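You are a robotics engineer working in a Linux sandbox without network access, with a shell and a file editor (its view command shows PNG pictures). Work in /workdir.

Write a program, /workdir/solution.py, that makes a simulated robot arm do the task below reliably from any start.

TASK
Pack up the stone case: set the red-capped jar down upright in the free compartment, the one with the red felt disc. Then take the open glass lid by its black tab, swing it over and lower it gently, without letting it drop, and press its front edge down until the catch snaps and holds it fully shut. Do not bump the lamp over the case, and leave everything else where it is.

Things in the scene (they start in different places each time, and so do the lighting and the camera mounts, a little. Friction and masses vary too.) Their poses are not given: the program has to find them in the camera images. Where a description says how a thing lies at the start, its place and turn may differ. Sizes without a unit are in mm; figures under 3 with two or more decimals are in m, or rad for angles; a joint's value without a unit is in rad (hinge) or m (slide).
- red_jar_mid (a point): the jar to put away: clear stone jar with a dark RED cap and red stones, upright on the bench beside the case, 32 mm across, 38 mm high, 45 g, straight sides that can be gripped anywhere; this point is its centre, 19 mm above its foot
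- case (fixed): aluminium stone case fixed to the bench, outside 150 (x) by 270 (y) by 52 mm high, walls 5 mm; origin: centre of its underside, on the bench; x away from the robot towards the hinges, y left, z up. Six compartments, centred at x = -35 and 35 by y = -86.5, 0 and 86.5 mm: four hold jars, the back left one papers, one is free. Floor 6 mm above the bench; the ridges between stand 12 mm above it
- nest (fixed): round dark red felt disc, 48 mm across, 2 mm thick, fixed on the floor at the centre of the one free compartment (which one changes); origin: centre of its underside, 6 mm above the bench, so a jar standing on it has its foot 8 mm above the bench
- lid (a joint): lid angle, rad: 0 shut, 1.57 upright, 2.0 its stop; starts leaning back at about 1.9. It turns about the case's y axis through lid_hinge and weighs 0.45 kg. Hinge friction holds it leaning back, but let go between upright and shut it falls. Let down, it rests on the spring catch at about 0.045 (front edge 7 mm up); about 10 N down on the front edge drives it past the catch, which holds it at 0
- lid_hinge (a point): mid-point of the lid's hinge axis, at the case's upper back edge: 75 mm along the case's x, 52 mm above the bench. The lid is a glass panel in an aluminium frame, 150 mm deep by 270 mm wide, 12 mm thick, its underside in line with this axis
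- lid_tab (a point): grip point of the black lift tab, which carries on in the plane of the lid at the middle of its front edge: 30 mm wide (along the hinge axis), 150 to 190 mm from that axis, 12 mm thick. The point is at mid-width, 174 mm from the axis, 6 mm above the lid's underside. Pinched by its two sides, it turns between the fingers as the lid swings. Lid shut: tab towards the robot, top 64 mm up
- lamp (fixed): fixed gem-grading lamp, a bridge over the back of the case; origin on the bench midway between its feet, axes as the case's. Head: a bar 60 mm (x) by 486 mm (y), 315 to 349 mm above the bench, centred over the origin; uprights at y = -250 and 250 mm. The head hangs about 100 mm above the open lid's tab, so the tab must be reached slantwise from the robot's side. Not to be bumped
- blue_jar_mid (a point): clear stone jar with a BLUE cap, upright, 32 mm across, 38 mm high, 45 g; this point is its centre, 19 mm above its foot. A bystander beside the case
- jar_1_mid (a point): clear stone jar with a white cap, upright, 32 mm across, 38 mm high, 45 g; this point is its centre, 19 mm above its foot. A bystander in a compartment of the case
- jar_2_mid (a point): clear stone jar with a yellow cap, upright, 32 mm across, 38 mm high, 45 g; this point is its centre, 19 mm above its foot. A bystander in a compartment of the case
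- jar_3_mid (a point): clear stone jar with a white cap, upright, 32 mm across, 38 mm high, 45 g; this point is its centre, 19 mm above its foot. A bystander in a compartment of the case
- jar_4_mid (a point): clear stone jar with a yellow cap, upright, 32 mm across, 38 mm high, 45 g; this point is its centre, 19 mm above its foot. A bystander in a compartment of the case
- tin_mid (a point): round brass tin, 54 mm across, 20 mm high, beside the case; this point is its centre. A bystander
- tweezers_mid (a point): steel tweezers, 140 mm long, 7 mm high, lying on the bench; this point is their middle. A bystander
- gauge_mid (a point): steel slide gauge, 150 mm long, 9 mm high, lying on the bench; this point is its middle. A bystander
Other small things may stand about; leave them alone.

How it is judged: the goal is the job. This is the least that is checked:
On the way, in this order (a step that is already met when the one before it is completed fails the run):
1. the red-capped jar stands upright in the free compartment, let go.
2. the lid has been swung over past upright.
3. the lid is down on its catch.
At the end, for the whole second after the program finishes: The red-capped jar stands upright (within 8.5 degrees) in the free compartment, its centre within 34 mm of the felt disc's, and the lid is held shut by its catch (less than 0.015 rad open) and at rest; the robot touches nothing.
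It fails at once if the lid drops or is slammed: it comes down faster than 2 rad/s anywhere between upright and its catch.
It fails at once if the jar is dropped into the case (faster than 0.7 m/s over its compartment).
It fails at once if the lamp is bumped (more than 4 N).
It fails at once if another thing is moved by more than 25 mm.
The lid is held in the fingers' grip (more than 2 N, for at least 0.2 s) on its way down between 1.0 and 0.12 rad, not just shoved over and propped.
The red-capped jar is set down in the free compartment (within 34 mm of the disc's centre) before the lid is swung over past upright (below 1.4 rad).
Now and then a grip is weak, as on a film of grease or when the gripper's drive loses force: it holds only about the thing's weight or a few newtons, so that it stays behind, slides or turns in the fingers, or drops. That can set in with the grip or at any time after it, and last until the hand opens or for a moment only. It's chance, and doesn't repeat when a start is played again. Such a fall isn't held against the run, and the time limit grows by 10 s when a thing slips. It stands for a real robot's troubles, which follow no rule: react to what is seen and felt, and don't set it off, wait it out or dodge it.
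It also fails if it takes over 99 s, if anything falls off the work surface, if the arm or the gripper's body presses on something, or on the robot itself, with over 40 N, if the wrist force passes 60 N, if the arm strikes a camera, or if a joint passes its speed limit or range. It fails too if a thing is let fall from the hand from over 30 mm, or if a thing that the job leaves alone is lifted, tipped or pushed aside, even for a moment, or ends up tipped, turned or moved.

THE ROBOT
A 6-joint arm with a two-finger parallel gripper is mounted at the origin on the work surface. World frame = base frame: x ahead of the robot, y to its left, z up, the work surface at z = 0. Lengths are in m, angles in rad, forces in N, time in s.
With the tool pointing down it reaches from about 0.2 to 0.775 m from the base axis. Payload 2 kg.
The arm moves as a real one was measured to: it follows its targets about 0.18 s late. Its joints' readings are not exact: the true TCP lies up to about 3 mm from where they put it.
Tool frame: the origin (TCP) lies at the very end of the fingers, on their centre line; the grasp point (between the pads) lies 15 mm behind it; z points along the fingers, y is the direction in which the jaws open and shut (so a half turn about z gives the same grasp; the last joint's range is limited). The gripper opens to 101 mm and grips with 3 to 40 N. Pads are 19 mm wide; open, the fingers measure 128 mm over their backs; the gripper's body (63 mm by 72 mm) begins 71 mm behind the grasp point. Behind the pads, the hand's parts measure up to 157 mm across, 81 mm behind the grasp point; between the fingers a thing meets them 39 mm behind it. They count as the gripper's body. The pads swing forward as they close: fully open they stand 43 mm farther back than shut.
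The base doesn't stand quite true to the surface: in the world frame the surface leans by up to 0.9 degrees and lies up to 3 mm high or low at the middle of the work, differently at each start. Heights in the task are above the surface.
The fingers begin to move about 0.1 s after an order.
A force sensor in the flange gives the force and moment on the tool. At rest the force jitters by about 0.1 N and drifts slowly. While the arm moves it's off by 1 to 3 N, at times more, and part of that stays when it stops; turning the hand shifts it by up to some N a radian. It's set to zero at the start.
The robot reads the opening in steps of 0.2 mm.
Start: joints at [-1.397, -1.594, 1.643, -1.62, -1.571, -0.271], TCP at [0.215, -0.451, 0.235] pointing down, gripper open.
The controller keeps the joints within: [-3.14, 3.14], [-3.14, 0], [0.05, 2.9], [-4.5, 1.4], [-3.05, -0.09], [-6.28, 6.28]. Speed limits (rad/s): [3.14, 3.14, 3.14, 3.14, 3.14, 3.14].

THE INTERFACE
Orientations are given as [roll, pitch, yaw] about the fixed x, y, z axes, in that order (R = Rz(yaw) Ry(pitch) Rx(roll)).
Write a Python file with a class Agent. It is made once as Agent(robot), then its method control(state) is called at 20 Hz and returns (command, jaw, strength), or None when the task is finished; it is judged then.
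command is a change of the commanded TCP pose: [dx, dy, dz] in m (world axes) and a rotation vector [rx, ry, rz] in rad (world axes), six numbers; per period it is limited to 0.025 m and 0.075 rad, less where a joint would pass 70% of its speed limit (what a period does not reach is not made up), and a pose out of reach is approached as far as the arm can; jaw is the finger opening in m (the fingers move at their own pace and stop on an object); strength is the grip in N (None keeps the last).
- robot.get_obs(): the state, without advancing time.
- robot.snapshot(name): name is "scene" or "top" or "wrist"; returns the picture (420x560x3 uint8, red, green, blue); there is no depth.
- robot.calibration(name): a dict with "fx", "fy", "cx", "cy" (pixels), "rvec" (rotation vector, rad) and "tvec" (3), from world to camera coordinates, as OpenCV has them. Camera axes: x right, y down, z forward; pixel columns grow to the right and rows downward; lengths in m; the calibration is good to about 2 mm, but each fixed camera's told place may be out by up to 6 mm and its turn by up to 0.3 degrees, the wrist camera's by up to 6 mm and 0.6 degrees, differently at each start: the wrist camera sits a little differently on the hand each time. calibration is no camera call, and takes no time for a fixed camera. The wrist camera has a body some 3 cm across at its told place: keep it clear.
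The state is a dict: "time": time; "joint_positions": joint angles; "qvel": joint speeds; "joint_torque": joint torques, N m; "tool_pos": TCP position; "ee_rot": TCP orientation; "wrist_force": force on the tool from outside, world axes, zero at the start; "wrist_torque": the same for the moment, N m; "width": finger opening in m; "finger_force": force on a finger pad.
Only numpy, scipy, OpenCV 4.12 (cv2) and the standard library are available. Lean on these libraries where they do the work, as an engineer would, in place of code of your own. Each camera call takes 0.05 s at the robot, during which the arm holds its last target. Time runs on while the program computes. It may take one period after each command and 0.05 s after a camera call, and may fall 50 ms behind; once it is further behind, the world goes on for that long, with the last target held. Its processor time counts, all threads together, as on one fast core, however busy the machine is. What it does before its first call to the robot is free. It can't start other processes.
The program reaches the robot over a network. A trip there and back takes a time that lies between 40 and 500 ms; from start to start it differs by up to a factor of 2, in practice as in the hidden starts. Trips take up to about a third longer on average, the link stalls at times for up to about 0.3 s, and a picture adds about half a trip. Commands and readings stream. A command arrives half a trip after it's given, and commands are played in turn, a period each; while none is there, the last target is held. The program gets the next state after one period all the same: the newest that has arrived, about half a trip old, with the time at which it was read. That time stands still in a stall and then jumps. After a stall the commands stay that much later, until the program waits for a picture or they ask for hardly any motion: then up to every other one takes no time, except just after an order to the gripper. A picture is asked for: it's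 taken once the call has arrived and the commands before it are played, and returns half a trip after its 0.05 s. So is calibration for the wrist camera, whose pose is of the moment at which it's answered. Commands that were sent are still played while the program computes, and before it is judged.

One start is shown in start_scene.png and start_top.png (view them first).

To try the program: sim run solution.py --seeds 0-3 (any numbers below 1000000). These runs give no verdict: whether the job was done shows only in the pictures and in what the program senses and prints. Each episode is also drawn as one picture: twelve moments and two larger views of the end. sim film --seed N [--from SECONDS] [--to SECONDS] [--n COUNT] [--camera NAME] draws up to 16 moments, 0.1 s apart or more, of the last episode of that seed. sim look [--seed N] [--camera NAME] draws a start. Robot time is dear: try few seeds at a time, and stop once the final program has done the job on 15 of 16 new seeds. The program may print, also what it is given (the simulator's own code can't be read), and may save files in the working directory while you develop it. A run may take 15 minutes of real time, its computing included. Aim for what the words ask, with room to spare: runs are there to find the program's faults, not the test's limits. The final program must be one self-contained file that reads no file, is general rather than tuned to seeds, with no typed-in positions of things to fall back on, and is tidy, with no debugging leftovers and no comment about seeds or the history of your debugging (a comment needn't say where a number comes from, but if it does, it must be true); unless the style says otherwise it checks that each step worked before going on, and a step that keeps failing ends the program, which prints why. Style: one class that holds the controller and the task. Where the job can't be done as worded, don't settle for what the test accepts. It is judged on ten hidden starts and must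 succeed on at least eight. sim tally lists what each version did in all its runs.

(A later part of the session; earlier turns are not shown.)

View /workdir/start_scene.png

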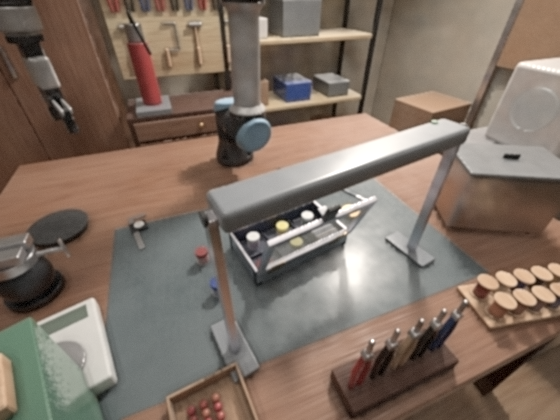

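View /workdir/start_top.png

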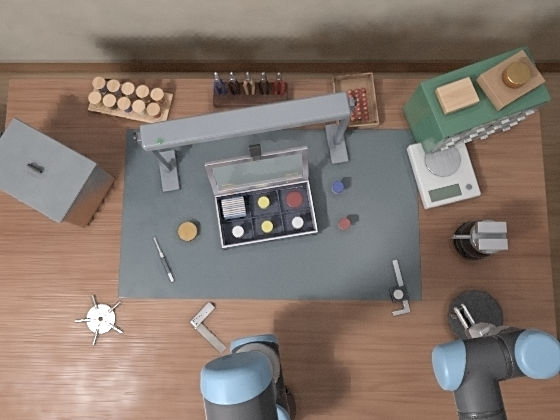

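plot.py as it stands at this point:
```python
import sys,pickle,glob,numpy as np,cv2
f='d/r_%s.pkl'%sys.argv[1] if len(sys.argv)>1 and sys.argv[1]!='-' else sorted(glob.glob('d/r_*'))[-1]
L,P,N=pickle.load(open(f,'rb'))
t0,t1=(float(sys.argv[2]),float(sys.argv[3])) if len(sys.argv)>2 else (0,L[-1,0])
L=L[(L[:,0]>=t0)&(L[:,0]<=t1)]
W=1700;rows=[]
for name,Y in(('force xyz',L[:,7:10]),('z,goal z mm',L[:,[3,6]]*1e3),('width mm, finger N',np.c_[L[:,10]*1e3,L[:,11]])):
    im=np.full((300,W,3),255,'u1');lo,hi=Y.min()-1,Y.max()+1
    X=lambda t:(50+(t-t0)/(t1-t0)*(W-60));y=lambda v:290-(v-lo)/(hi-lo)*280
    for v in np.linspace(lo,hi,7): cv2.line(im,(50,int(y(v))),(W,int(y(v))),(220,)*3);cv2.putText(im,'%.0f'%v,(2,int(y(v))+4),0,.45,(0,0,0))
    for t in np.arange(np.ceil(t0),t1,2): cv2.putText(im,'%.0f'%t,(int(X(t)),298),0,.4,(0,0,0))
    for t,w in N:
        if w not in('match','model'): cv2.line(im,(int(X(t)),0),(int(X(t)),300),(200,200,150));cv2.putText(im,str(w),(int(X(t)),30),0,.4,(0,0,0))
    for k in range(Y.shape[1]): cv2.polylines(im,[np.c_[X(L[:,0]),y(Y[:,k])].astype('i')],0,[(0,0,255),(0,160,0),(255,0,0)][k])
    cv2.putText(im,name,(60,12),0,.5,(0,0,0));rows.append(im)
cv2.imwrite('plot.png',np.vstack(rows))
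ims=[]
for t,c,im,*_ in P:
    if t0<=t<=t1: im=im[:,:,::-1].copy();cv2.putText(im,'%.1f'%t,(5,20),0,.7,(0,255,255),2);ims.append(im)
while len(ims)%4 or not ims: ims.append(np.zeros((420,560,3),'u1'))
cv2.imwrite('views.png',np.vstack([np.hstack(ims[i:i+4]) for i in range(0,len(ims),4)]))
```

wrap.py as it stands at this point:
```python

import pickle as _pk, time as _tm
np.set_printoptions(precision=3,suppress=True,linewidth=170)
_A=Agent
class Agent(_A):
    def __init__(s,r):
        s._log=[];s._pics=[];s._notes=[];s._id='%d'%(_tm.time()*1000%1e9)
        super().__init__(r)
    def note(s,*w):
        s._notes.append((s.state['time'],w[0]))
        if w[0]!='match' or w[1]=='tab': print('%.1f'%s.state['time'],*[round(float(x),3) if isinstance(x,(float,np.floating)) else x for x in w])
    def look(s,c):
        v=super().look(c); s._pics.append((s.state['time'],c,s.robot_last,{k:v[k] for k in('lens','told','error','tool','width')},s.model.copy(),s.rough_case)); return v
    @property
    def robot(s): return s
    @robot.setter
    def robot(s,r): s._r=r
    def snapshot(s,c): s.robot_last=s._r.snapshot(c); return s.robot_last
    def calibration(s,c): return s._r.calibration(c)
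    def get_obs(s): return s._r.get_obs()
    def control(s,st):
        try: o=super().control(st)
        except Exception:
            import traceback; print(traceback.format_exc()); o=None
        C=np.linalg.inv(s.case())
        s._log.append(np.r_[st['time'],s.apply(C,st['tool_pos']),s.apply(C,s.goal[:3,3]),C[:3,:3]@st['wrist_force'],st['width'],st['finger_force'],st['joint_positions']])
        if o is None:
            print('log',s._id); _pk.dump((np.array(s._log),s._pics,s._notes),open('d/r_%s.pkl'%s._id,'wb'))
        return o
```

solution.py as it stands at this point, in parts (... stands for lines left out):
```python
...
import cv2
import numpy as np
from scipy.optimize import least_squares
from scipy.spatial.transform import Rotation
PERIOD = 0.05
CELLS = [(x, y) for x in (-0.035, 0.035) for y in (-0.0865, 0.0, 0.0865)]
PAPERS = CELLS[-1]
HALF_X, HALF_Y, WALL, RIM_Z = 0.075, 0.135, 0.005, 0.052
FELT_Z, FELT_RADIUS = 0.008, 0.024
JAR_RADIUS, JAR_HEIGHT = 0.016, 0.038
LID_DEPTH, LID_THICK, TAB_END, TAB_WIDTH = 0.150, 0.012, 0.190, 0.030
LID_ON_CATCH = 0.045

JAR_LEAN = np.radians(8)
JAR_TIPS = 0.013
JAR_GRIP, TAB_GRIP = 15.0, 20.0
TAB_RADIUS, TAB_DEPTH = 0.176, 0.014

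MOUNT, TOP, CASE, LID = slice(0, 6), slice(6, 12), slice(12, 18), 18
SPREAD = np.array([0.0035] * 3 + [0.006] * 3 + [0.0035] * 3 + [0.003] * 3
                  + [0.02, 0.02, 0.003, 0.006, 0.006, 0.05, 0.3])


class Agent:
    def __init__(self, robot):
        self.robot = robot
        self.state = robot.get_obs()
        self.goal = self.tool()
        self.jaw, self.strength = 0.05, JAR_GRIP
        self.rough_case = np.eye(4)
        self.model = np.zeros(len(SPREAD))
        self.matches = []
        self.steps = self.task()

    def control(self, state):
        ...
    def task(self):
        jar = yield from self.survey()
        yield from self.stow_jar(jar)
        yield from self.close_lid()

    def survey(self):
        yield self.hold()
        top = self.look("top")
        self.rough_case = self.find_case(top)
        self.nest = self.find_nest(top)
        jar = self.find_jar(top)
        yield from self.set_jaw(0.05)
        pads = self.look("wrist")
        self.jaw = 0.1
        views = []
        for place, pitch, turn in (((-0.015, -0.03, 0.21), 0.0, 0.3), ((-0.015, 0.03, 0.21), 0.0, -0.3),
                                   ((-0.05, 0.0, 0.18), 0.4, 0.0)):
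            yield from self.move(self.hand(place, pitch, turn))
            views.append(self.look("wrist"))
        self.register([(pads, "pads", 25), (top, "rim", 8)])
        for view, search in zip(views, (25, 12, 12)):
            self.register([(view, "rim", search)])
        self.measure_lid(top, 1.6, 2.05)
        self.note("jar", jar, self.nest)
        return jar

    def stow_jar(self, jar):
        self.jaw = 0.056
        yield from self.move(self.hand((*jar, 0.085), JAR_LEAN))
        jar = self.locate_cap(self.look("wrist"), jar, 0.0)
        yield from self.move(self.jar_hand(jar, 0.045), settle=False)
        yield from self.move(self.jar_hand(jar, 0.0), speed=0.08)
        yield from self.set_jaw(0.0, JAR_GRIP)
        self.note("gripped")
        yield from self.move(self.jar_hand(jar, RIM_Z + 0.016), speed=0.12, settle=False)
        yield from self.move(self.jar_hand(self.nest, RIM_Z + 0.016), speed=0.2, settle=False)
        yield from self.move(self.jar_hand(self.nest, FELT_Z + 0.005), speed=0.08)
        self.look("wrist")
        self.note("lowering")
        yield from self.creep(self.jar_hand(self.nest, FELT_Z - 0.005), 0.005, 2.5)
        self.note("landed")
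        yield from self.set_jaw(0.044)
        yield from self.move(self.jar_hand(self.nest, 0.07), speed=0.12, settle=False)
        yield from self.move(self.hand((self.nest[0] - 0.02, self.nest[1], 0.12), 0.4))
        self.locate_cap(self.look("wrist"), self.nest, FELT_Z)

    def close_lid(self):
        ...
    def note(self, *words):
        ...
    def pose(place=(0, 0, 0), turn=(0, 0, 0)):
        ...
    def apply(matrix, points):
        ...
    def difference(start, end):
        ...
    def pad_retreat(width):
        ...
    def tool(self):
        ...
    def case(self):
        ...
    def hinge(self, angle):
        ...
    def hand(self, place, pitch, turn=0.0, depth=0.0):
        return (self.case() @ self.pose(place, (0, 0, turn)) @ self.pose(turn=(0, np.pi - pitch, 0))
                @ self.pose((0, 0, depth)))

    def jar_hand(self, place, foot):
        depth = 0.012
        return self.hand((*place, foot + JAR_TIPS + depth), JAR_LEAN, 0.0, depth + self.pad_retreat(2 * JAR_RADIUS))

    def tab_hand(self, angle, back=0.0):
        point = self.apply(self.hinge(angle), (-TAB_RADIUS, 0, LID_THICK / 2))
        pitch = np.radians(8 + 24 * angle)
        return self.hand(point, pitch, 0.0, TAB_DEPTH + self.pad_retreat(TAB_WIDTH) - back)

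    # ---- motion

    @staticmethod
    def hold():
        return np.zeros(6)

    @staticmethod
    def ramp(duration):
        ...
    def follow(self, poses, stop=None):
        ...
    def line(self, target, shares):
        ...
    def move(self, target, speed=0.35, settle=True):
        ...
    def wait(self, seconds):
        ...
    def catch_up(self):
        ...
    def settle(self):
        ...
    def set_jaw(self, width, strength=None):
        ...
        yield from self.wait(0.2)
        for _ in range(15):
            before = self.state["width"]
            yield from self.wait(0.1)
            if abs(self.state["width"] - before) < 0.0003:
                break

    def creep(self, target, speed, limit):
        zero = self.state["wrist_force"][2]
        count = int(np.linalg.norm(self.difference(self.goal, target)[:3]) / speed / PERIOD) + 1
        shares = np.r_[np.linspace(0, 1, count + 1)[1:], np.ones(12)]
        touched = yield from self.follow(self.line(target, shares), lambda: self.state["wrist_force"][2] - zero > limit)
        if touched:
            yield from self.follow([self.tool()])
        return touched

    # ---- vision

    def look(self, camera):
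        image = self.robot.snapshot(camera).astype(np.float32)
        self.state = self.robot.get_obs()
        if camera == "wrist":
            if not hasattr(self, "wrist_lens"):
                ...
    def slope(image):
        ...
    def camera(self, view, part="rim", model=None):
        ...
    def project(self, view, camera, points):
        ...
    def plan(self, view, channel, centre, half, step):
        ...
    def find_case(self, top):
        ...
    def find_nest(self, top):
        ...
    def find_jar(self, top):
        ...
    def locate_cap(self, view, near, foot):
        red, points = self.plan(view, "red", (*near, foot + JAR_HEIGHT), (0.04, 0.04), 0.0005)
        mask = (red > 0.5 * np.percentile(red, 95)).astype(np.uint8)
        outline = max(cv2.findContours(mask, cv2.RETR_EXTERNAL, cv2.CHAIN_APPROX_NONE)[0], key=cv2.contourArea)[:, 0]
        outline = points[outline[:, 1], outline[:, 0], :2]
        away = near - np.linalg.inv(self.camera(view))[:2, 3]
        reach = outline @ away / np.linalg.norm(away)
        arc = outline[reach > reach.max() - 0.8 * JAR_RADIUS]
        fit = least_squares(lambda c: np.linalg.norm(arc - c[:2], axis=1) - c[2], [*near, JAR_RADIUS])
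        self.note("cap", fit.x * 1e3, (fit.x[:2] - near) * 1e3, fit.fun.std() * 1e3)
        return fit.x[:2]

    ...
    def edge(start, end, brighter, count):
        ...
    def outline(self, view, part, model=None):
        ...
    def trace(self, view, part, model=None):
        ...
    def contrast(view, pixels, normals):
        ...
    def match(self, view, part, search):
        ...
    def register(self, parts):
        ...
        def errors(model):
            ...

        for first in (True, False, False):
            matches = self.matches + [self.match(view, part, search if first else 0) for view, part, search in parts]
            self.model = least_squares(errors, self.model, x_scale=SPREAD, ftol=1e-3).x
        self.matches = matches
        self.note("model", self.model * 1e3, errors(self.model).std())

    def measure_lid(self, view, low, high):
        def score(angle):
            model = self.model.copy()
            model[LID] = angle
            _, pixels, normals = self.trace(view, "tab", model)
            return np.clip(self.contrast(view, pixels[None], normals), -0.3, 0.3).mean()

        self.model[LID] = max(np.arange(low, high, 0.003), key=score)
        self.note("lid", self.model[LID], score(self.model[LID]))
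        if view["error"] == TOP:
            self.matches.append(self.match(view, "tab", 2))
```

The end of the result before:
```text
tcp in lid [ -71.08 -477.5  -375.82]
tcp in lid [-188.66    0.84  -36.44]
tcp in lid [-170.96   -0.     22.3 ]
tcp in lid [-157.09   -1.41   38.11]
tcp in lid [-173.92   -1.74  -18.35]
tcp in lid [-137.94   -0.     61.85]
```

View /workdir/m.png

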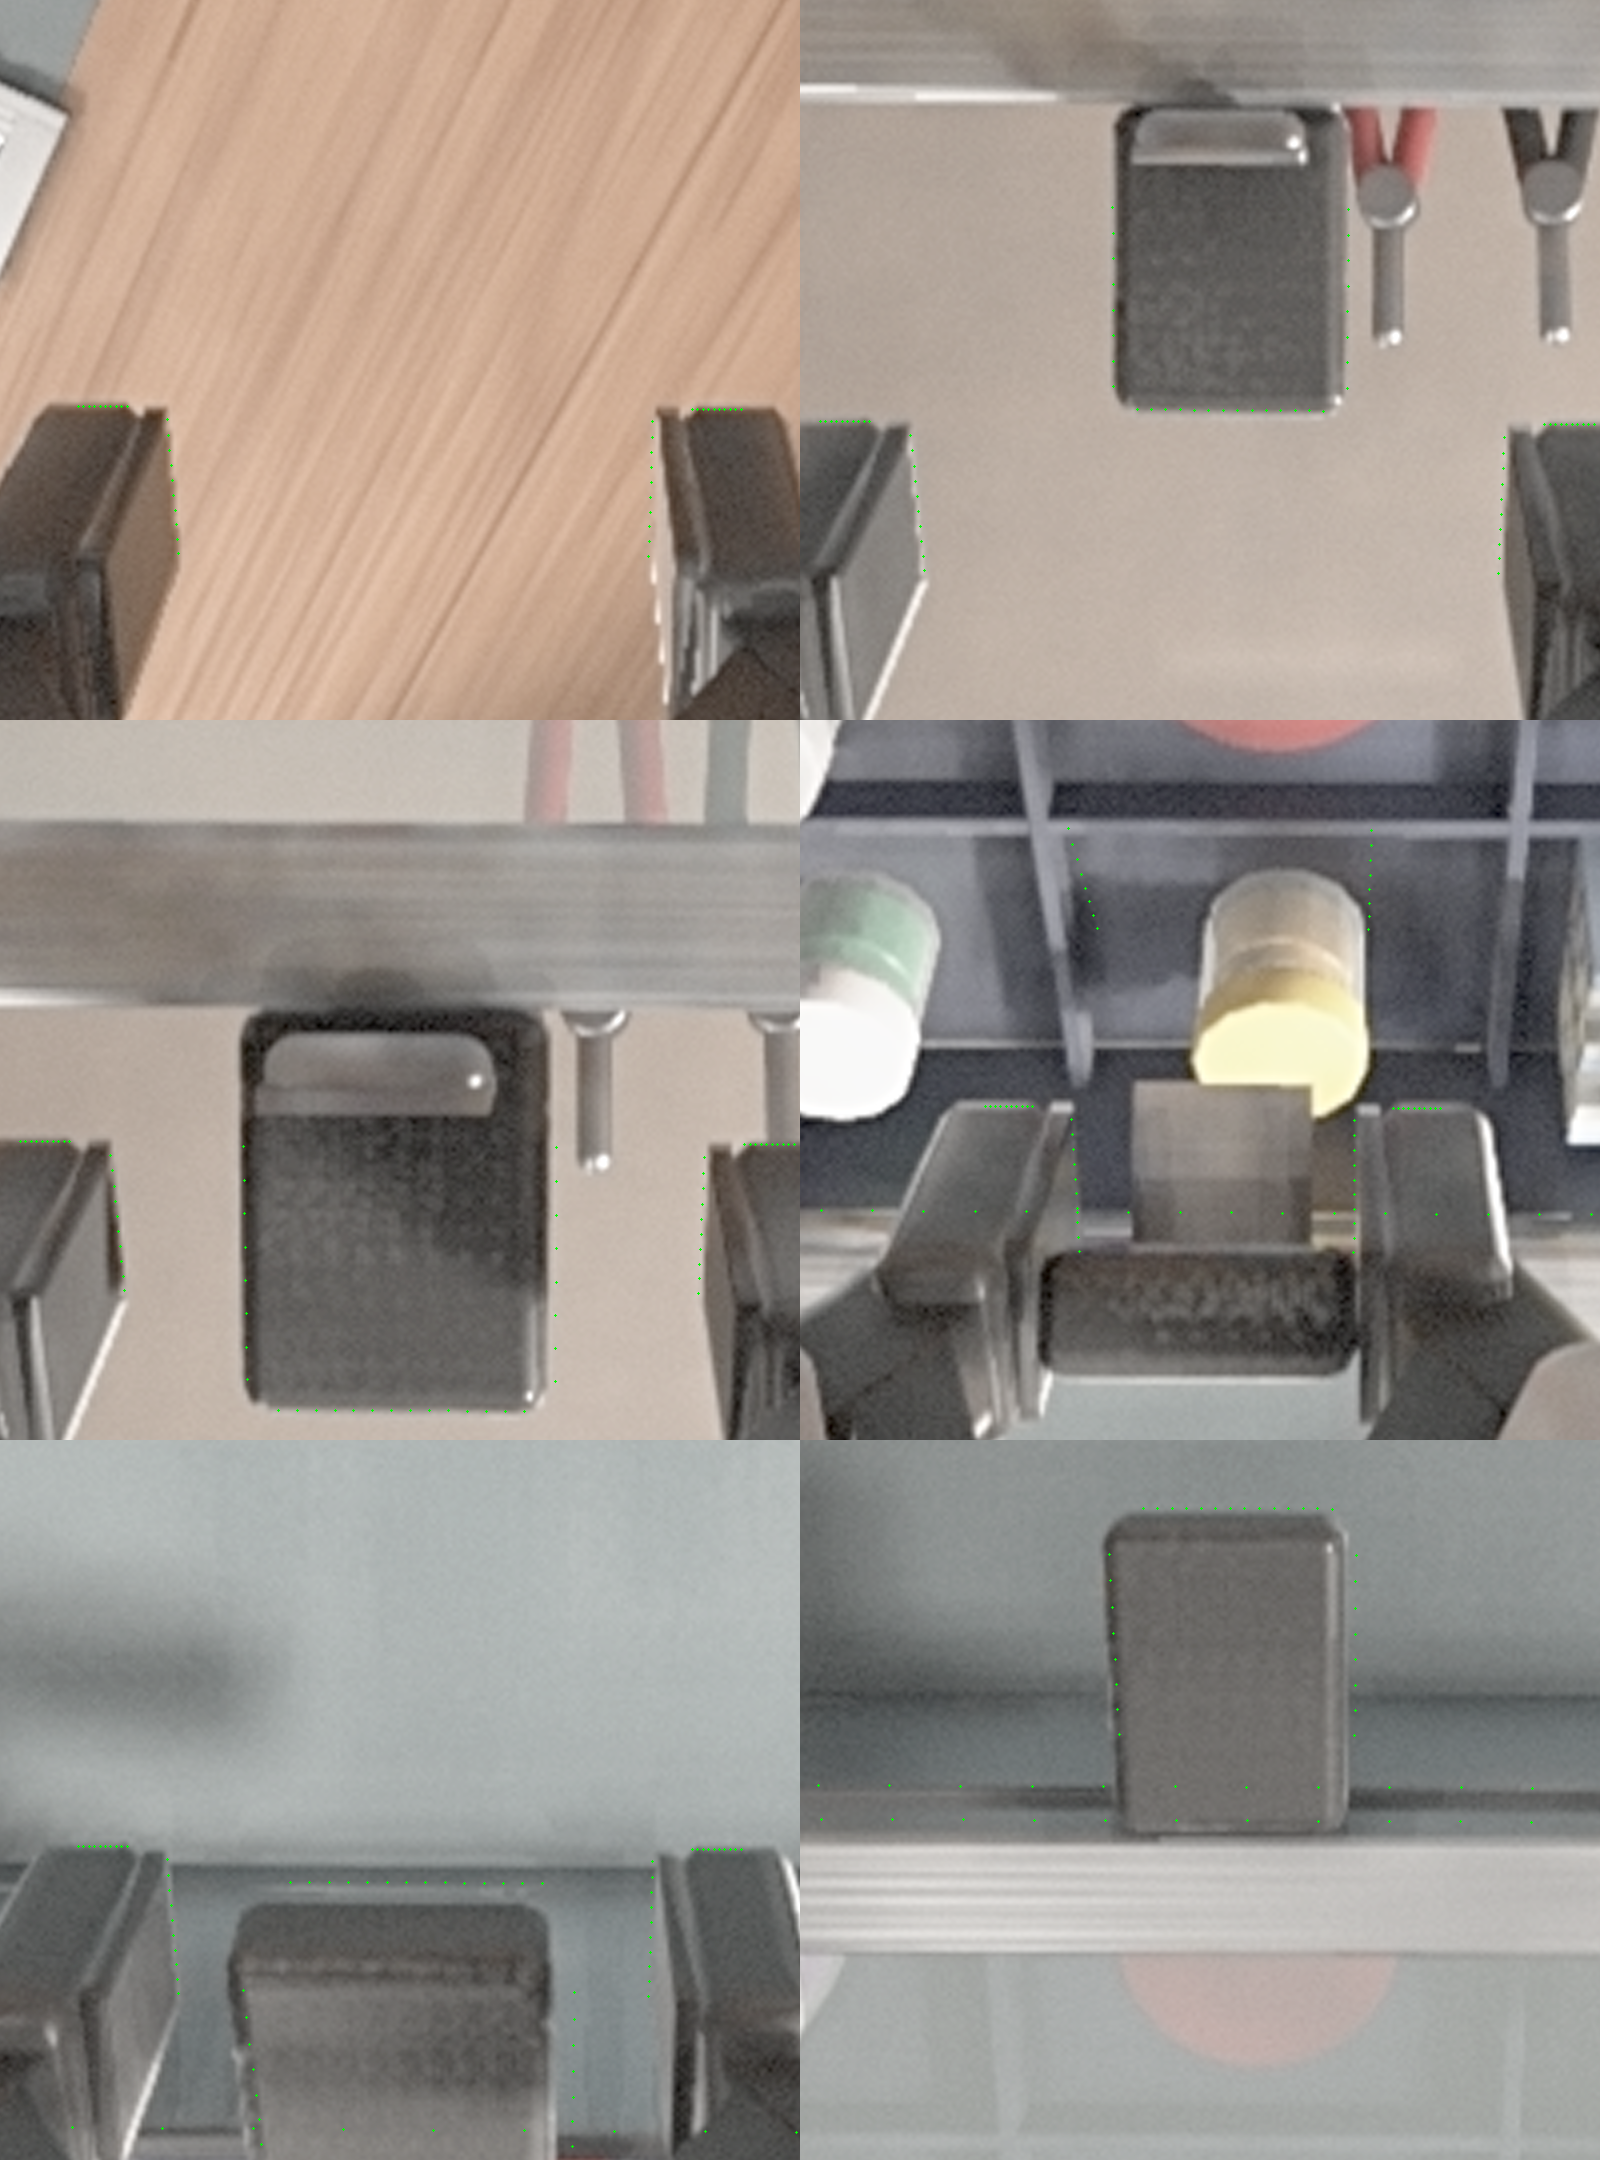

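```bash
cd /workdir; python3 -c "
import pickle,numpy as np
np.set_printoptions(precision=2,suppress=True,linewidth=170)
L,P,N=pickle.load(open('d/r_215649759.pkl','rb'))
for a,b,k in((16.6,17.9,2),(38.2,43.5,3)):
  for r in L[(L[:,0]>a)&(L[:,0]<b)][::k]: print(round(r[0],2),r[1:7]*1e3,r[7:10],r[11].round(1))
L,P,N=pickle.load(open('d/r_215867850.pkl','rb'))
for r in L[(L[:,0]>12)&(L[:,0]<31)][::8]:
  d=r[1:4]-[.075,0,.052];print(round(r[0],2),(r[1:4]-r[4:7])*1e3,r[7:10],r[11].round(1))
"
```

```text
16.63 [37.09 -0.02 19.99 37.15  0.   18.57] [-12.66   3.09  -0.99] 13.7
16.73 [37.08 -0.   19.5  37.15 -0.   18.09] [-12.77   2.76  -0.52] 13.7
16.83 [37.1  -0.01 19.03 37.15  0.   17.6 ] [-12.83   2.72  -1.06] 13.7
16.92 [37.09 -0.   18.58 37.15  0.   17.11] [-12.65   2.84  -1.01] 13.7
17.03 [37.09 -0.01 18.05 37.15  0.   16.62] [-12.37   2.58  -0.65] 13.7
17.13 [37.09 -0.   17.56 37.15  0.   16.13] [-12.96   2.98  -0.62] 13.7
17.23 [37.09 -0.01 17.07 37.15  0.   15.65] [-12.68   3.34  -0.7 ] 13.7
17.33 [37.09 -0.01 16.59 37.15 -0.   15.16] [-12.71   3.02  -1.29] 13.7
17.43 [37.29  0.02 16.3  37.29  0.02 16.3 ] [-12.96   2.93   3.23] 14.1
17.53 [37.61  0.08 16.19 37.29  0.02 16.3 ] [-13.29   2.88   7.46] 14.5
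17.72 [37.37  0.04 16.11 37.29  0.02 16.3 ] [-12.58   3.74  -0.98] 0.0
17.82 [37.28  0.03 16.18 37.29  0.02 16.3 ] [-12.59   3.67  -0.75] 0.0
38.24 [-73.02  -0.    75.06 -73.    -0.    74.6 ] [-11.     3.29  -0.04] 0.0
38.39 [-73.01   0.01  74.86 -73.     0.    74.3 ] [-10.54   2.85   0.2 ] 0.0
38.54 [-73.01   0.01  74.59 -73.     0.    74.  ] [-10.53   3.15   0.01] 0.0
38.69 [-73.01   0.    74.29 -73.     0.    73.7 ] [-10.69   3.26   0.16] 0.0
38.84 [-72.99   0.01  74.04 -73.    -0.    73.4 ] [-11.87   2.9    3.05] 1.3
38.98 [-72.97   0.01  73.92 -73.    -0.    73.1 ] [-13.41   2.69   6.79] 3.2
39.13 [-72.96   0.03  73.78 -73.    -0.    72.8 ] [-15.47   2.43   9.75] 4.5
39.29 [-72.96   0.03  73.62 -73.    -0.    72.5 ] [-17.65   1.84  15.03] 7.2
39.43 [-72.97   0.03  73.41 -73.     0.    72.2 ] [-18.23   1.75  16.12] 7.7
39.59 [-73.02   0.03  73.03 -73.     0.    71.9 ] [-17.98   2.09  14.78] 7.0
39.74 [-73.06   0.03  72.64 -73.    -0.    71.6 ] [-17.76   1.99  13.01] 6.3
39.85 [-73.09   0.03  72.38 -73.    -0.    71.3 ] [-17.49   2.08  11.16] 5.6
40.04 [-73.13   0.03  71.95 -73.    -0.    71.  ] [-16.63   1.95   8.27] 4.0
40.19 [-73.18   0.03  71.61 -73.     0.    70.7 ] [-16.63   2.24   8.85] 4.2
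40.34 [-73.2    0.02  71.27 -73.    -0.    70.4 ] [-16.72   2.41   6.67] 3.2
40.48 [-73.24   0.02  70.93 -73.    -0.    70.1 ] [-16.93   2.55   7.48] 3.6
40.64 [-73.27   0.02  70.55 -73.    -0.    69.8 ] [-15.96   2.81   6.44] 3.0
40.79 [-73.28   0.02  70.2  -73.     0.    69.5 ] [-15.12   3.21   3.98] 1.9
40.94 [-73.22   0.02  69.89 -73.    -0.    69.2 ] [-14.72   3.14   4.46] 2.0
41.09 [-73.17   0.03  69.59 -73.     0.    68.9 ] [-13.96   3.41   3.95] 1.9
41.24 [-73.11   0.03  69.3  -73.     0.    68.6 ] [-12.21   3.31   1.3 ] 0.5
41.38 [-73.06   0.02  69.01 -73.    -0.    68.3 ] [-11.97   3.28   1.26] 0.2
41.53 [-73.01   0.02  68.7  -73.    -0.    68.  ] [-12.2   3.6   1.4] 0.4
41.69 [-73.     0.    68.37 -73.    -0.    67.7 ] [-12.11   3.21   0.68] 0.0
41.84 [-73.     0.    68.06 -73.     0.    67.4 ] [-11.66   2.86   0.65] 0.0
41.99 [-73.01  -0.    67.76 -73.    -0.    67.1 ] [-11.65   3.43   0.75] 0.0
42.13 [-73.01   0.01  67.47 -73.    -0.    66.8 ] [-11.62   3.13   0.95] 0.0
42.29 [-72.99   0.    67.17 -73.    -0.    66.5 ] [-11.71   2.9    0.89] 0.0
42.44 [-73.01   0.    66.86 -73.    -0.    66.2 ] [-11.84   2.99   0.75] 0.0
42.58 [-72.99   0.01  66.67 -73.    -0.    65.9 ] [-13.76   2.82   4.94] 2.2
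42.74 [-72.97   0.02  66.58 -73.    -0.    65.6 ] [-16.15   2.37   9.34] 4.6
42.89 [-72.94   0.06  66.51 -73.     0.    65.3 ] [-19.44   1.3   15.27] 7.6
43.04 [-72.91   0.06  66.43 -73.    -0.    65.  ] [-21.46   0.73  19.64] 9.7
43.18 [-72.91   0.07  66.33 -72.92   0.06  68.64] [-24.24   0.33  25.92] 12.9
43.33 [-72.96   0.05  66.46 -72.96   0.03  78.19] [-20.31   0.91  15.25] 7.7
43.49 [-73.02   0.04  68.81 -72.99   0.01  87.75] [-10.81   3.11  -0.28] 0.0
12.12 [-0.01 -0.    0.  ] [-3.38 -1.08 -1.42] 0.0
12.64 [ 0.06 -0.8   0.11] [-4.5  -6.52 -0.72] 14.8
13.27 [11.56 -0.89 -3.41] [-2.03 -6.06 -1.58] 14.5
13.65 [23.96 -0.94 -4.51] [-0.12 -6.38 -3.15] 14.6
14.2 [ 1.63 -0.97 -0.37] [-1.28 -7.66 -4.6 ] 15.1
15.04 [ 6.74 -0.95 -0.62] [-1.1  -6.9  -4.08] 15.2
15.43 [23.15 -0.98  0.6 ] [-1.18 -7.78 -3.52] 15.4
15.82 [10.4  -1.05  1.18] [-1.62 -7.57 -4.25] 15.9
16.79 [ 2.51 -1.04  0.25] [-0.36 -8.6  -4.39] 16.1
17.24 [24.9  -1.07  5.88] [-0.77 -8.74 -4.14] 16.1
17.65 [23.21 -1.12  8.2 ] [-1.17 -9.18 -2.34] 16.6
18.28 [ 0.68 -1.18  0.49] [-1.38 -9.31 -0.65] 16.9
18.97 [17.88 -1.15  9.08] [-1.65 -8.64 -0.62] 16.8
19.54 [25.36 -1.22 16.3 ] [-4.17 -9.88  1.94] 16.2
20.22 [ 0.92 -1.32  1.36] [ -8.98 -10.97   6.96] 15.0
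21.06 [12.01 -1.32 10.69] [-8.96 -9.81  7.7 ] 14.8
21.47 [15.66 -1.39 17.03] [-15.05 -11.71  12.55] 13.8
22.0 [ 0.69 -1.39  1.2 ] [-12.47 -13.04   7.57] 13.3
22.85 [ 7.42 -1.41 10.3 ] [-12.56 -12.29   7.05] 13.2
23.24 [12.08 -1.45 20.88] [-16.43 -12.97   8.5 ] 13.3
23.79 [ 0.23 -1.55  1.21] [-14.93 -14.63   5.32] 12.5
24.65 [ 3.3  -1.54  8.54] [-13.8  -14.26   5.65] 12.4
25.04 [ 6.15 -1.59 21.75] [-17.82 -14.32   3.93] 12.4
25.62 [-0.34 -1.67  2.54] [-16.34 -16.2    2.05] 12.1
26.49 [-0.88 -1.67  0.7 ] [-15.66 -16.48   2.15] 12.1
26.9 [-1.   -1.68  1.05] [-17.7  -17.43   2.74] 12.1
27.3 [-1.17 -1.68  0.97] [-19.15 -16.96   2.41] 12.2
27.69 [-1.31 -1.69  0.93] [-19.59 -16.65   2.41] 12.2
28.09 [-1.44 -1.7   0.85] [-20.68 -16.39   1.64] 12.2
28.49 [-1.53 -1.7   0.8 ] [-20.75 -16.81   2.01] 12.2
28.89 [-1.6  -1.7   0.87] [-20.78 -17.03   2.01] 12.2
29.29 [-1.65 -1.71  0.85] [-22.5  -17.78   1.76] 12.2
29.68 [-1.69 -1.7   0.87] [-22.6  -17.52   1.57] 12.2
30.1 [-1.71 -1.72  0.78] [-22.2  -17.78   1.04] 12.1
```

```bash
cd /workdir; python3 - <<'E'
s=open('solution.py').read()
a=s.index("    def stow_jar(");b=s.index("    def note(")
s=s[:a]+'''    def stow_jar(self, place):
        for _ in range(4):
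            self.jaw = 0.056
            yield from self.move(self.hand((*place, 0.085), JAR_LEAN))
            place = self.locate_cap(self.look("wrist"), place, 0.0)
            if place is None:
                raise RuntimeError("the jar does not stand upright")
            yield from self.carry_jar(place)
            yield from self.move(self.hand((self.nest[0] - 0.02, self.nest[1], 0.12), 0.4))
            cap = self.locate_cap(self.look("wrist"), self.nest, FELT_Z)
            if cap is not None and np.linalg.norm(cap - self.nest) < 0.022:
                return
            place = self.find_jar((yield from self.overview()))
        raise RuntimeError("the jar keeps slipping from the fingers")

    def carry_jar(self, place):
        yield from self.move(self.jar_hand(place, 0.045), settle=False)
        yield from self.move(self.jar_hand(place, 0.0), speed=0.08)
        held = yield from self.grip(2 * JAR_RADIUS, JAR_GRIP)
        self.note("gripped", held)
        for target, speed in ((self.jar_hand(place, CARRY_Z), 0.15), (self.jar_hand(self.nest, CARRY_Z), 0.25),
                              (self.jar_hand(self.nest, FELT_Z + 0.005), 0.1)):
            held = held and not (yield from self.move(target, speed, settle=False, stop=self.empty))
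        yield from self.settle()
        if held:
            self.note("lowering")
            yield from self.creep(self.jar_hand(self.nest, FELT_Z - 0.006), 0.005, 2.5)
            self.note("landed")
        yield from self.set_jaw(0.044)
        yield from self.rise(0.09)

    def lower_lid(self):
        for _ in range(4):
            if (yield from self.take_tab()) and (yield from self.swing_lid()):
                yield from self.set_jaw(0.05)
                return
            self.note("lost")
            yield from self.set_jaw(0.06)
            yield from self.move(self.goal @ self.pose((0, 0, -0.05)), settle=False)
            yield from self.move(self.hand((-0.06, 0.0, 0.24), 0.4), settle=False)
            self.measure_lid((yield from self.overview()))
        raise RuntimeError("the tab keeps slipping from the fingers")

    def take_tab(self):
        self.jaw = 0.06
        yield from self.move(self.hand((-0.02, 0.0, 0.22), 0.2 + 0.25 * self.model[LID]), settle=False)
        yield from self.move(self.tab_hand(self.model[LID], 0.06))
        if self.model[LID] > 1.0:
            self.register([(self.look("wrist"), "tab", 14)])
        yield from self.move(self.tab_hand(self.model[LID], 0.04), settle=False)
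        yield from self.move(self.tab_hand(self.model[LID]), speed=0.06)
        self.note("at tab")
        return (yield from self.grip(TAB_WIDTH, TAB_GRIP))

    def swing_lid(self):
        give = np.zeros(2)

        def arc(angles):
            for angle in angles:
                pivot = self.tool() @ self.pose((0, 0, -PAD_CENTRE - self.pad_retreat(TAB_WIDTH)))
                x, y, z = self.apply(np.linalg.inv(self.case() @ self.hinge(0.0)), pivot[:3, 3])
                pull = np.clip((np.hypot(x, z) - np.hypot(*TAB_PIVOT), y), -0.004, 0.004)
                give[:] += (pull - give) * PERIOD / 0.4
                yield self.tab_hand(angle, give=give)

        start, near = self.model[LID], 0.15
        angles = start + (near - start) * self.ramp(3.0 * start)
        self.note("swing")
        if (yield from self.follow(arc(angles), self.empty)):
            return False
        yield from self.settle()
        self.note("land", give * 1e3)
        zero = self.push()
        angles = np.arange(near, -0.08, -0.045 * PERIOD)
        landed = yield from self.follow(arc(angles), lambda: self.empty() or self.push() - zero > 4.5)
        self.note("landed", landed, give * 1e3)
        return not self.empty()

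    def latch_lid(self):
        shut = RIM_Z + LID_THICK
        yield from self.rise(0.09)
        self.jaw = 0.0
        yield from self.move(self.press_hand(0.09), settle=False)
        yield from self.move(self.press_hand(shut + 0.013), speed=0.05)
        zero = self.push()
        self.note("press")
        touch = yield from self.press(lambda height: self.push() - zero > 3)
        for _ in range(3):
            bottom = yield from self.press(lambda height: self.push() - zero > (8 if touch - height > 0.0055 else 28))
            self.note("pressed", touch * 1e3, bottom * 1e3)
            yield from self.move(self.press_hand(bottom + 0.009), speed=0.05)
            zero = self.push()
            touch = yield from self.press(lambda height: self.push() - zero > 3)
            self.note("touched", touch * 1e3)
            if touch < min(bottom + 0.002, shut + 0.0055):
                yield from self.rise(0.12)
                yield from self.settle()
                return
        yield from self.rise(0.12)
        raise RuntimeError("the catch does not hold the lid")

    def press(self, done):
        height = self.height(self.goal)
        end = self.state["time"] + 12.0
        while not done(self.height(self.tool())):
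            if self.state["time"] > end or height < RIM_Z + 0.002:
                yield from self.rise(0.12)
                raise RuntimeError("the lid's front edge is not felt where it should be")
            height = max(height - 0.004 * PERIOD, self.height(self.tool()) - 0.0013)
            yield from self.follow([self.press_hand(height)])
        return self.height(self.tool())

    def overview(self):
        yield from self.rise(0.15)
        aside = self.hand((0, 0, 0), 0.0)
        aside[:3, 3] = self.home
        yield from self.move(aside, speed=0.5)
        return self.look("top")

'''+s[b:]
s=s.replace('''        yield from self.close_lid()
''','''        yield from self.lower_lid()
        yield from self.latch_lid()
''')
s=s.replace("        self.goal = self.tool()\n","        self.goal = self.tool()\n        self.home = self.goal[:3, 3]\n")
s=s.replace("JAR_GRIP, TAB_GRIP = 15.0, 20.0\nTAB_RADIUS, TAB_DEPTH = 0.176, 0.014","JAR_GRIP, TAB_GRIP = 15.0, 12.0\nCARRY_Z = RIM_Z + 0.02\nTAB_PIVOT = (0.175, 0.002)\nPAD_CENTRE = 0.015")
a=s.index("    def tab_hand(");b=s.index("    # ---- motion")
s=s[:a]+'''    def tab_hand(self, angle, back=0.0, give=(0.0, 0.0)):
        point = self.apply(self.hinge(angle), (-TAB_PIVOT[0] - give[0], give[1], TAB_PIVOT[1]))
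        return self.hand(point, np.radians(8 + 24 * angle), 0.0, PAD_CENTRE + self.pad_retreat(TAB_WIDTH) - back)

    def press_hand(self, height):
        return self.hand((HALF_X - LID_DEPTH, 0, height), 0.0)

    def height(self, pose):
        return self.apply(np.linalg.inv(self.case()), pose[:3, 3])[2]

'''+s[b:]
a=s.index("    def move(");b=s.index("    def wait(")
s=s[:a]+'''    def move(self, target, speed=0.35, settle=True, stop=None):
        change = self.difference(self.goal, target)
        duration = np.pi / 2 * max(np.linalg.norm(change[:3]) / speed, np.linalg.norm(change[3:]) / 1.1, 0.3)
        stopped = yield from self.follow(self.line(target, self.ramp(duration)), stop)
        if settle:
            yield from self.settle()
        return stopped

    def rise(self, height):
        climb = height - self.height(self.goal)
        if climb > 0:
            yield from self.move(self.pose((0, 0, climb)) @ self.goal, speed=0.15, settle=False)

'''+s[b:]
a=s.index("    def creep(");b=s.index("    # ---- vision")
s=s[:a]+'''    def grip(self, width, strength):
        for _ in range(2):
            yield from self.set_jaw(0.0, strength)
            if abs(self.state["width"] - width) < 0.004 and self.state["finger_force"] > 0.5 * strength:
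                return True
            self.note("bad grip", self.state["width"], self.state["finger_force"])
            yield from self.set_jaw(width + 0.012)
        return False

    def empty(self):
        return self.state["width"] < 0.022

    def push(self):
        return self.state["wrist_force"][2]

    def creep(self, target, speed, limit):
        zero = self.push()
        count = int(np.linalg.norm(self.difference(self.goal, target)[:3]) / speed / PERIOD) + 1
        shares = np.linspace(0, 1, count + 1)[1:]
        return (yield from self.follow(self.line(target, shares), lambda: self.push() - zero > limit))

'''+s[b:]
s=s.replace("self.measure_lid(top, 1.6, 2.05)","self.measure_lid(top)").replace("def measure_lid(self, view, low, high)","def measure_lid(self, view)").replace("np.arange(low, high, 0.003)","np.arange(0.0, 2.05, 0.004)")
s=s.replace('''        if view["error"] == TOP:
            self.matches.append(self.match(view, "tab", 2))''','''        self.matches = [match for match in self.matches if match[1] != "tab"] + [self.match(view, "tab", 2)]''')
s=s.replace('''        return fit.x[:2]
''','''        return fit.x[:2] if abs(fit.x[2] - 0.0155) < 0.002 and fit.fun.std() < 0.0007 else None
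''').replace('''        mask = (red > 0.5 * np.percentile(red, 95)).astype(np.uint8)
''','''        mask = (red > max(0.08, 0.5 * np.percentile(red, 95))).astype(np.uint8)
        if mask.sum() < 1000:
            return None
''')
open('solution.py','w').write(s)
w=open('wrap.py').read()
w=w.replace("if w[0]!='match' or w[1]=='tab': print","if w[0]=='model': s._m=w\n        if w[0] in('jar','at tab'): print('   model',(s._m[1]).round(1),round(s._m[2],2))\n        if w[0] not in('match','model') or (w[0]=='match' and w[4]<.7): print")
open('wrap.py','w').write(w)
E
cat solution.py wrap.py > dev.py; sim run dev.py --seeds 3-6; python3 plot.py
```

View /workdir/plot.png

```text
seed 3: ran (47.37 s, 0.28 s of it while the program computed)
  peaks (forces smoothed over 0.04 s; joint_speed as a share of its limit): {'wrist_N': 30.94, 'joint_speed': 0.6}
  printed:
    0.2 case 0.712 [0.476 0.045] 0.0
    7.7 lid 1.932 0.166
       model [ 1.2  0.8 -2.2 -1.8 -6.6  1.1  2.4 -0.7  0.6  0.7  2.6 -0.4 -3.8  7.1 -2.9  4.4 -3.1  3.9  0. ] 0.29
    7.7 jar [-0.016  0.22 ] [0.035 0.   ]
    9.9 cap [-13.289 220.075  14.962] [2.711 0.075] 0.158
    12.3 gripped True
    16.0 lowering
    17.2 landed
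    19.8 cap [38.887  0.931 15.099] [3.887 0.931] 0.254
       model [   1.     1.    -1.9   -0.8   -5.9    0.     3.     0.3    2.5    0.8    2.5    0.1   -3.6    7.1   -2.6    6.8   -5.1    3.2 1939.5] 0.3
    23.8 at tab
    24.5 swing
    30.7 land [ 3.02  -1.753]
    34.2 landed True [ 4.  -1.9]
    36.8 press
    41.0 pressed 71.1 63.66
    44.8 touched 63.778
    log 216096716
seed 4: ran (45.66 s, 0.41 s of it while the program computed)
  peaks (forces smoothed over 0.04 s; joint_speed as a share of its limit): {'wrist_N': 25.23, 'joint_speed': 0.6}
  printed:
    0.2 case 0.719 [0.452 0.054] 0.035
    7.5 lid 1.94 0.189
       model [ 0.6 -1.3  4.5  1.1 -3.8 -4.   1.   1.6  1.3 -1.7  1.1  0.   3.2  1.   3.3  1.3 12.2  9.3  0. ] 0.34
    7.5 jar [ 0.03  -0.208] [ 0.035 -0.086]
    9.5 cap [  31.176 -208.614   15.533] [ 1.176 -0.614] 0.175
    11.9 gripped True
    14.9 lowering
    16.4 landed
    18.9 cap [ 39.597 -85.352  15.089] [4.597 1.148] 0.278
       model [   0.6   -1.3    4.4    1.    -3.9   -4.4    1.5    3.1    4.    -1.4    1.1    0.5    3.2    1.1    3.2    2.4   13.4    9.1 1958.1] 0.36
    22.9 at tab
    23.6 swing
    29.9 land [ 2.753 -1.597]
    33.1 landed True [ 3.991 -1.805]
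    35.8 press
    39.7 pressed 71.73 64.406
    43.2 touched 64.423
    log 216096716
seed 5: ran (47.58 s, 0.31 s of it while the program computed)
  peaks (forces smoothed over 0.04 s; joint_speed as a share of its limit): {'wrist_N': 26.35, 'joint_speed': 0.6}
  printed:
    0.4 case 0.669 [0.497 0.102] -0.349
    8.4 lid 1.872 0.258
       model [ 2.1 -3.7  1.   1.7 -2.5  5.9  0.6  0.   1.2 -0.1  0.7  0.1 -2.6  2.4 -0.3  8.6 13.   8.2  0. ] 0.29
    8.4 jar [ 0.034 -0.224] [-0.035 -0.086]
    10.5 cap [  35.809 -225.265   15.344] [ 1.809 -1.265] 0.183
    13.0 gripped True
    16.3 lowering
    17.7 landed
    20.3 cap [-34.813 -85.52   16.403] [0.187 0.98 ] 0.278
       model [   1.7   -3.4    1.8    3.7   -1.4    4.8    0.5    1.1    3.2    0.     0.7    0.4   -2.4    2.5    0.3   11.3    7.8    7.3 1880.9] 0.33
    24.4 at tab
    25.0 swing
    31.1 land [ 3.599 -2.13 ]
    34.5 landed True [ 4.    -2.129]
    37.2 press
    41.4 pressed 70.437 64.903
    45.1 touched 64.979
    log 216096717
seed 6: ran (48.65 s, 0.24 s of it while the program computed)
  peaks (forces smoothed over 0.04 s; joint_speed as a share of its limit): {'wrist_N': 22.06, 'joint_speed': 0.55}
  printed:
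    0.2 case 0.743 [ 0.533 -0.048] -0.035
    7.8 lid 1.94 0.104
       model [  2.3   2.4  -3.8   0.6  -3.8  -2.6   1.9   0.8   1.   -0.9   2.   -0.5  -0.7   5.8   2.3   4.2  11.7 -16.7   0. ] 0.26
    7.8 jar [-0.026  0.226] [0.035 0.   ]
    9.9 cap [-28.877 225.587  15.516] [-2.877 -0.413] 0.172
    12.6 bad grip 0.032 3.284
    13.8 gripped True
    17.6 lowering
    18.8 landed
    21.6 cap [36.727  0.545 15.932] [1.727 0.545] 0.173
       model [   2.3    2.4   -3.8    0.7   -3.7   -2.7    1.8    1.7    2.9   -0.8    2.    -0.6   -0.7    5.8    2.2    4.8   12.2  -16.7 1948.8] 0.27
    25.5 at tab
    26.1 swing
    32.4 land [ 2.703 -1.394]
    35.6 landed True [ 3.995 -1.543]
    38.2 press
    42.3 pressed 72.206 64.714
    46.1 touched 64.734
    log 216096716
seed 3 drawn, picture: /workdir/pics/film_9_3.png
seed 4 drawn, picture: /workdir/pics/film_9_4.png
seed 5 drawn, picture: /workdir/pics/film_9_5.png
seed 6 drawn, picture: /workdir/pics/film_9_6.png
4 run
```

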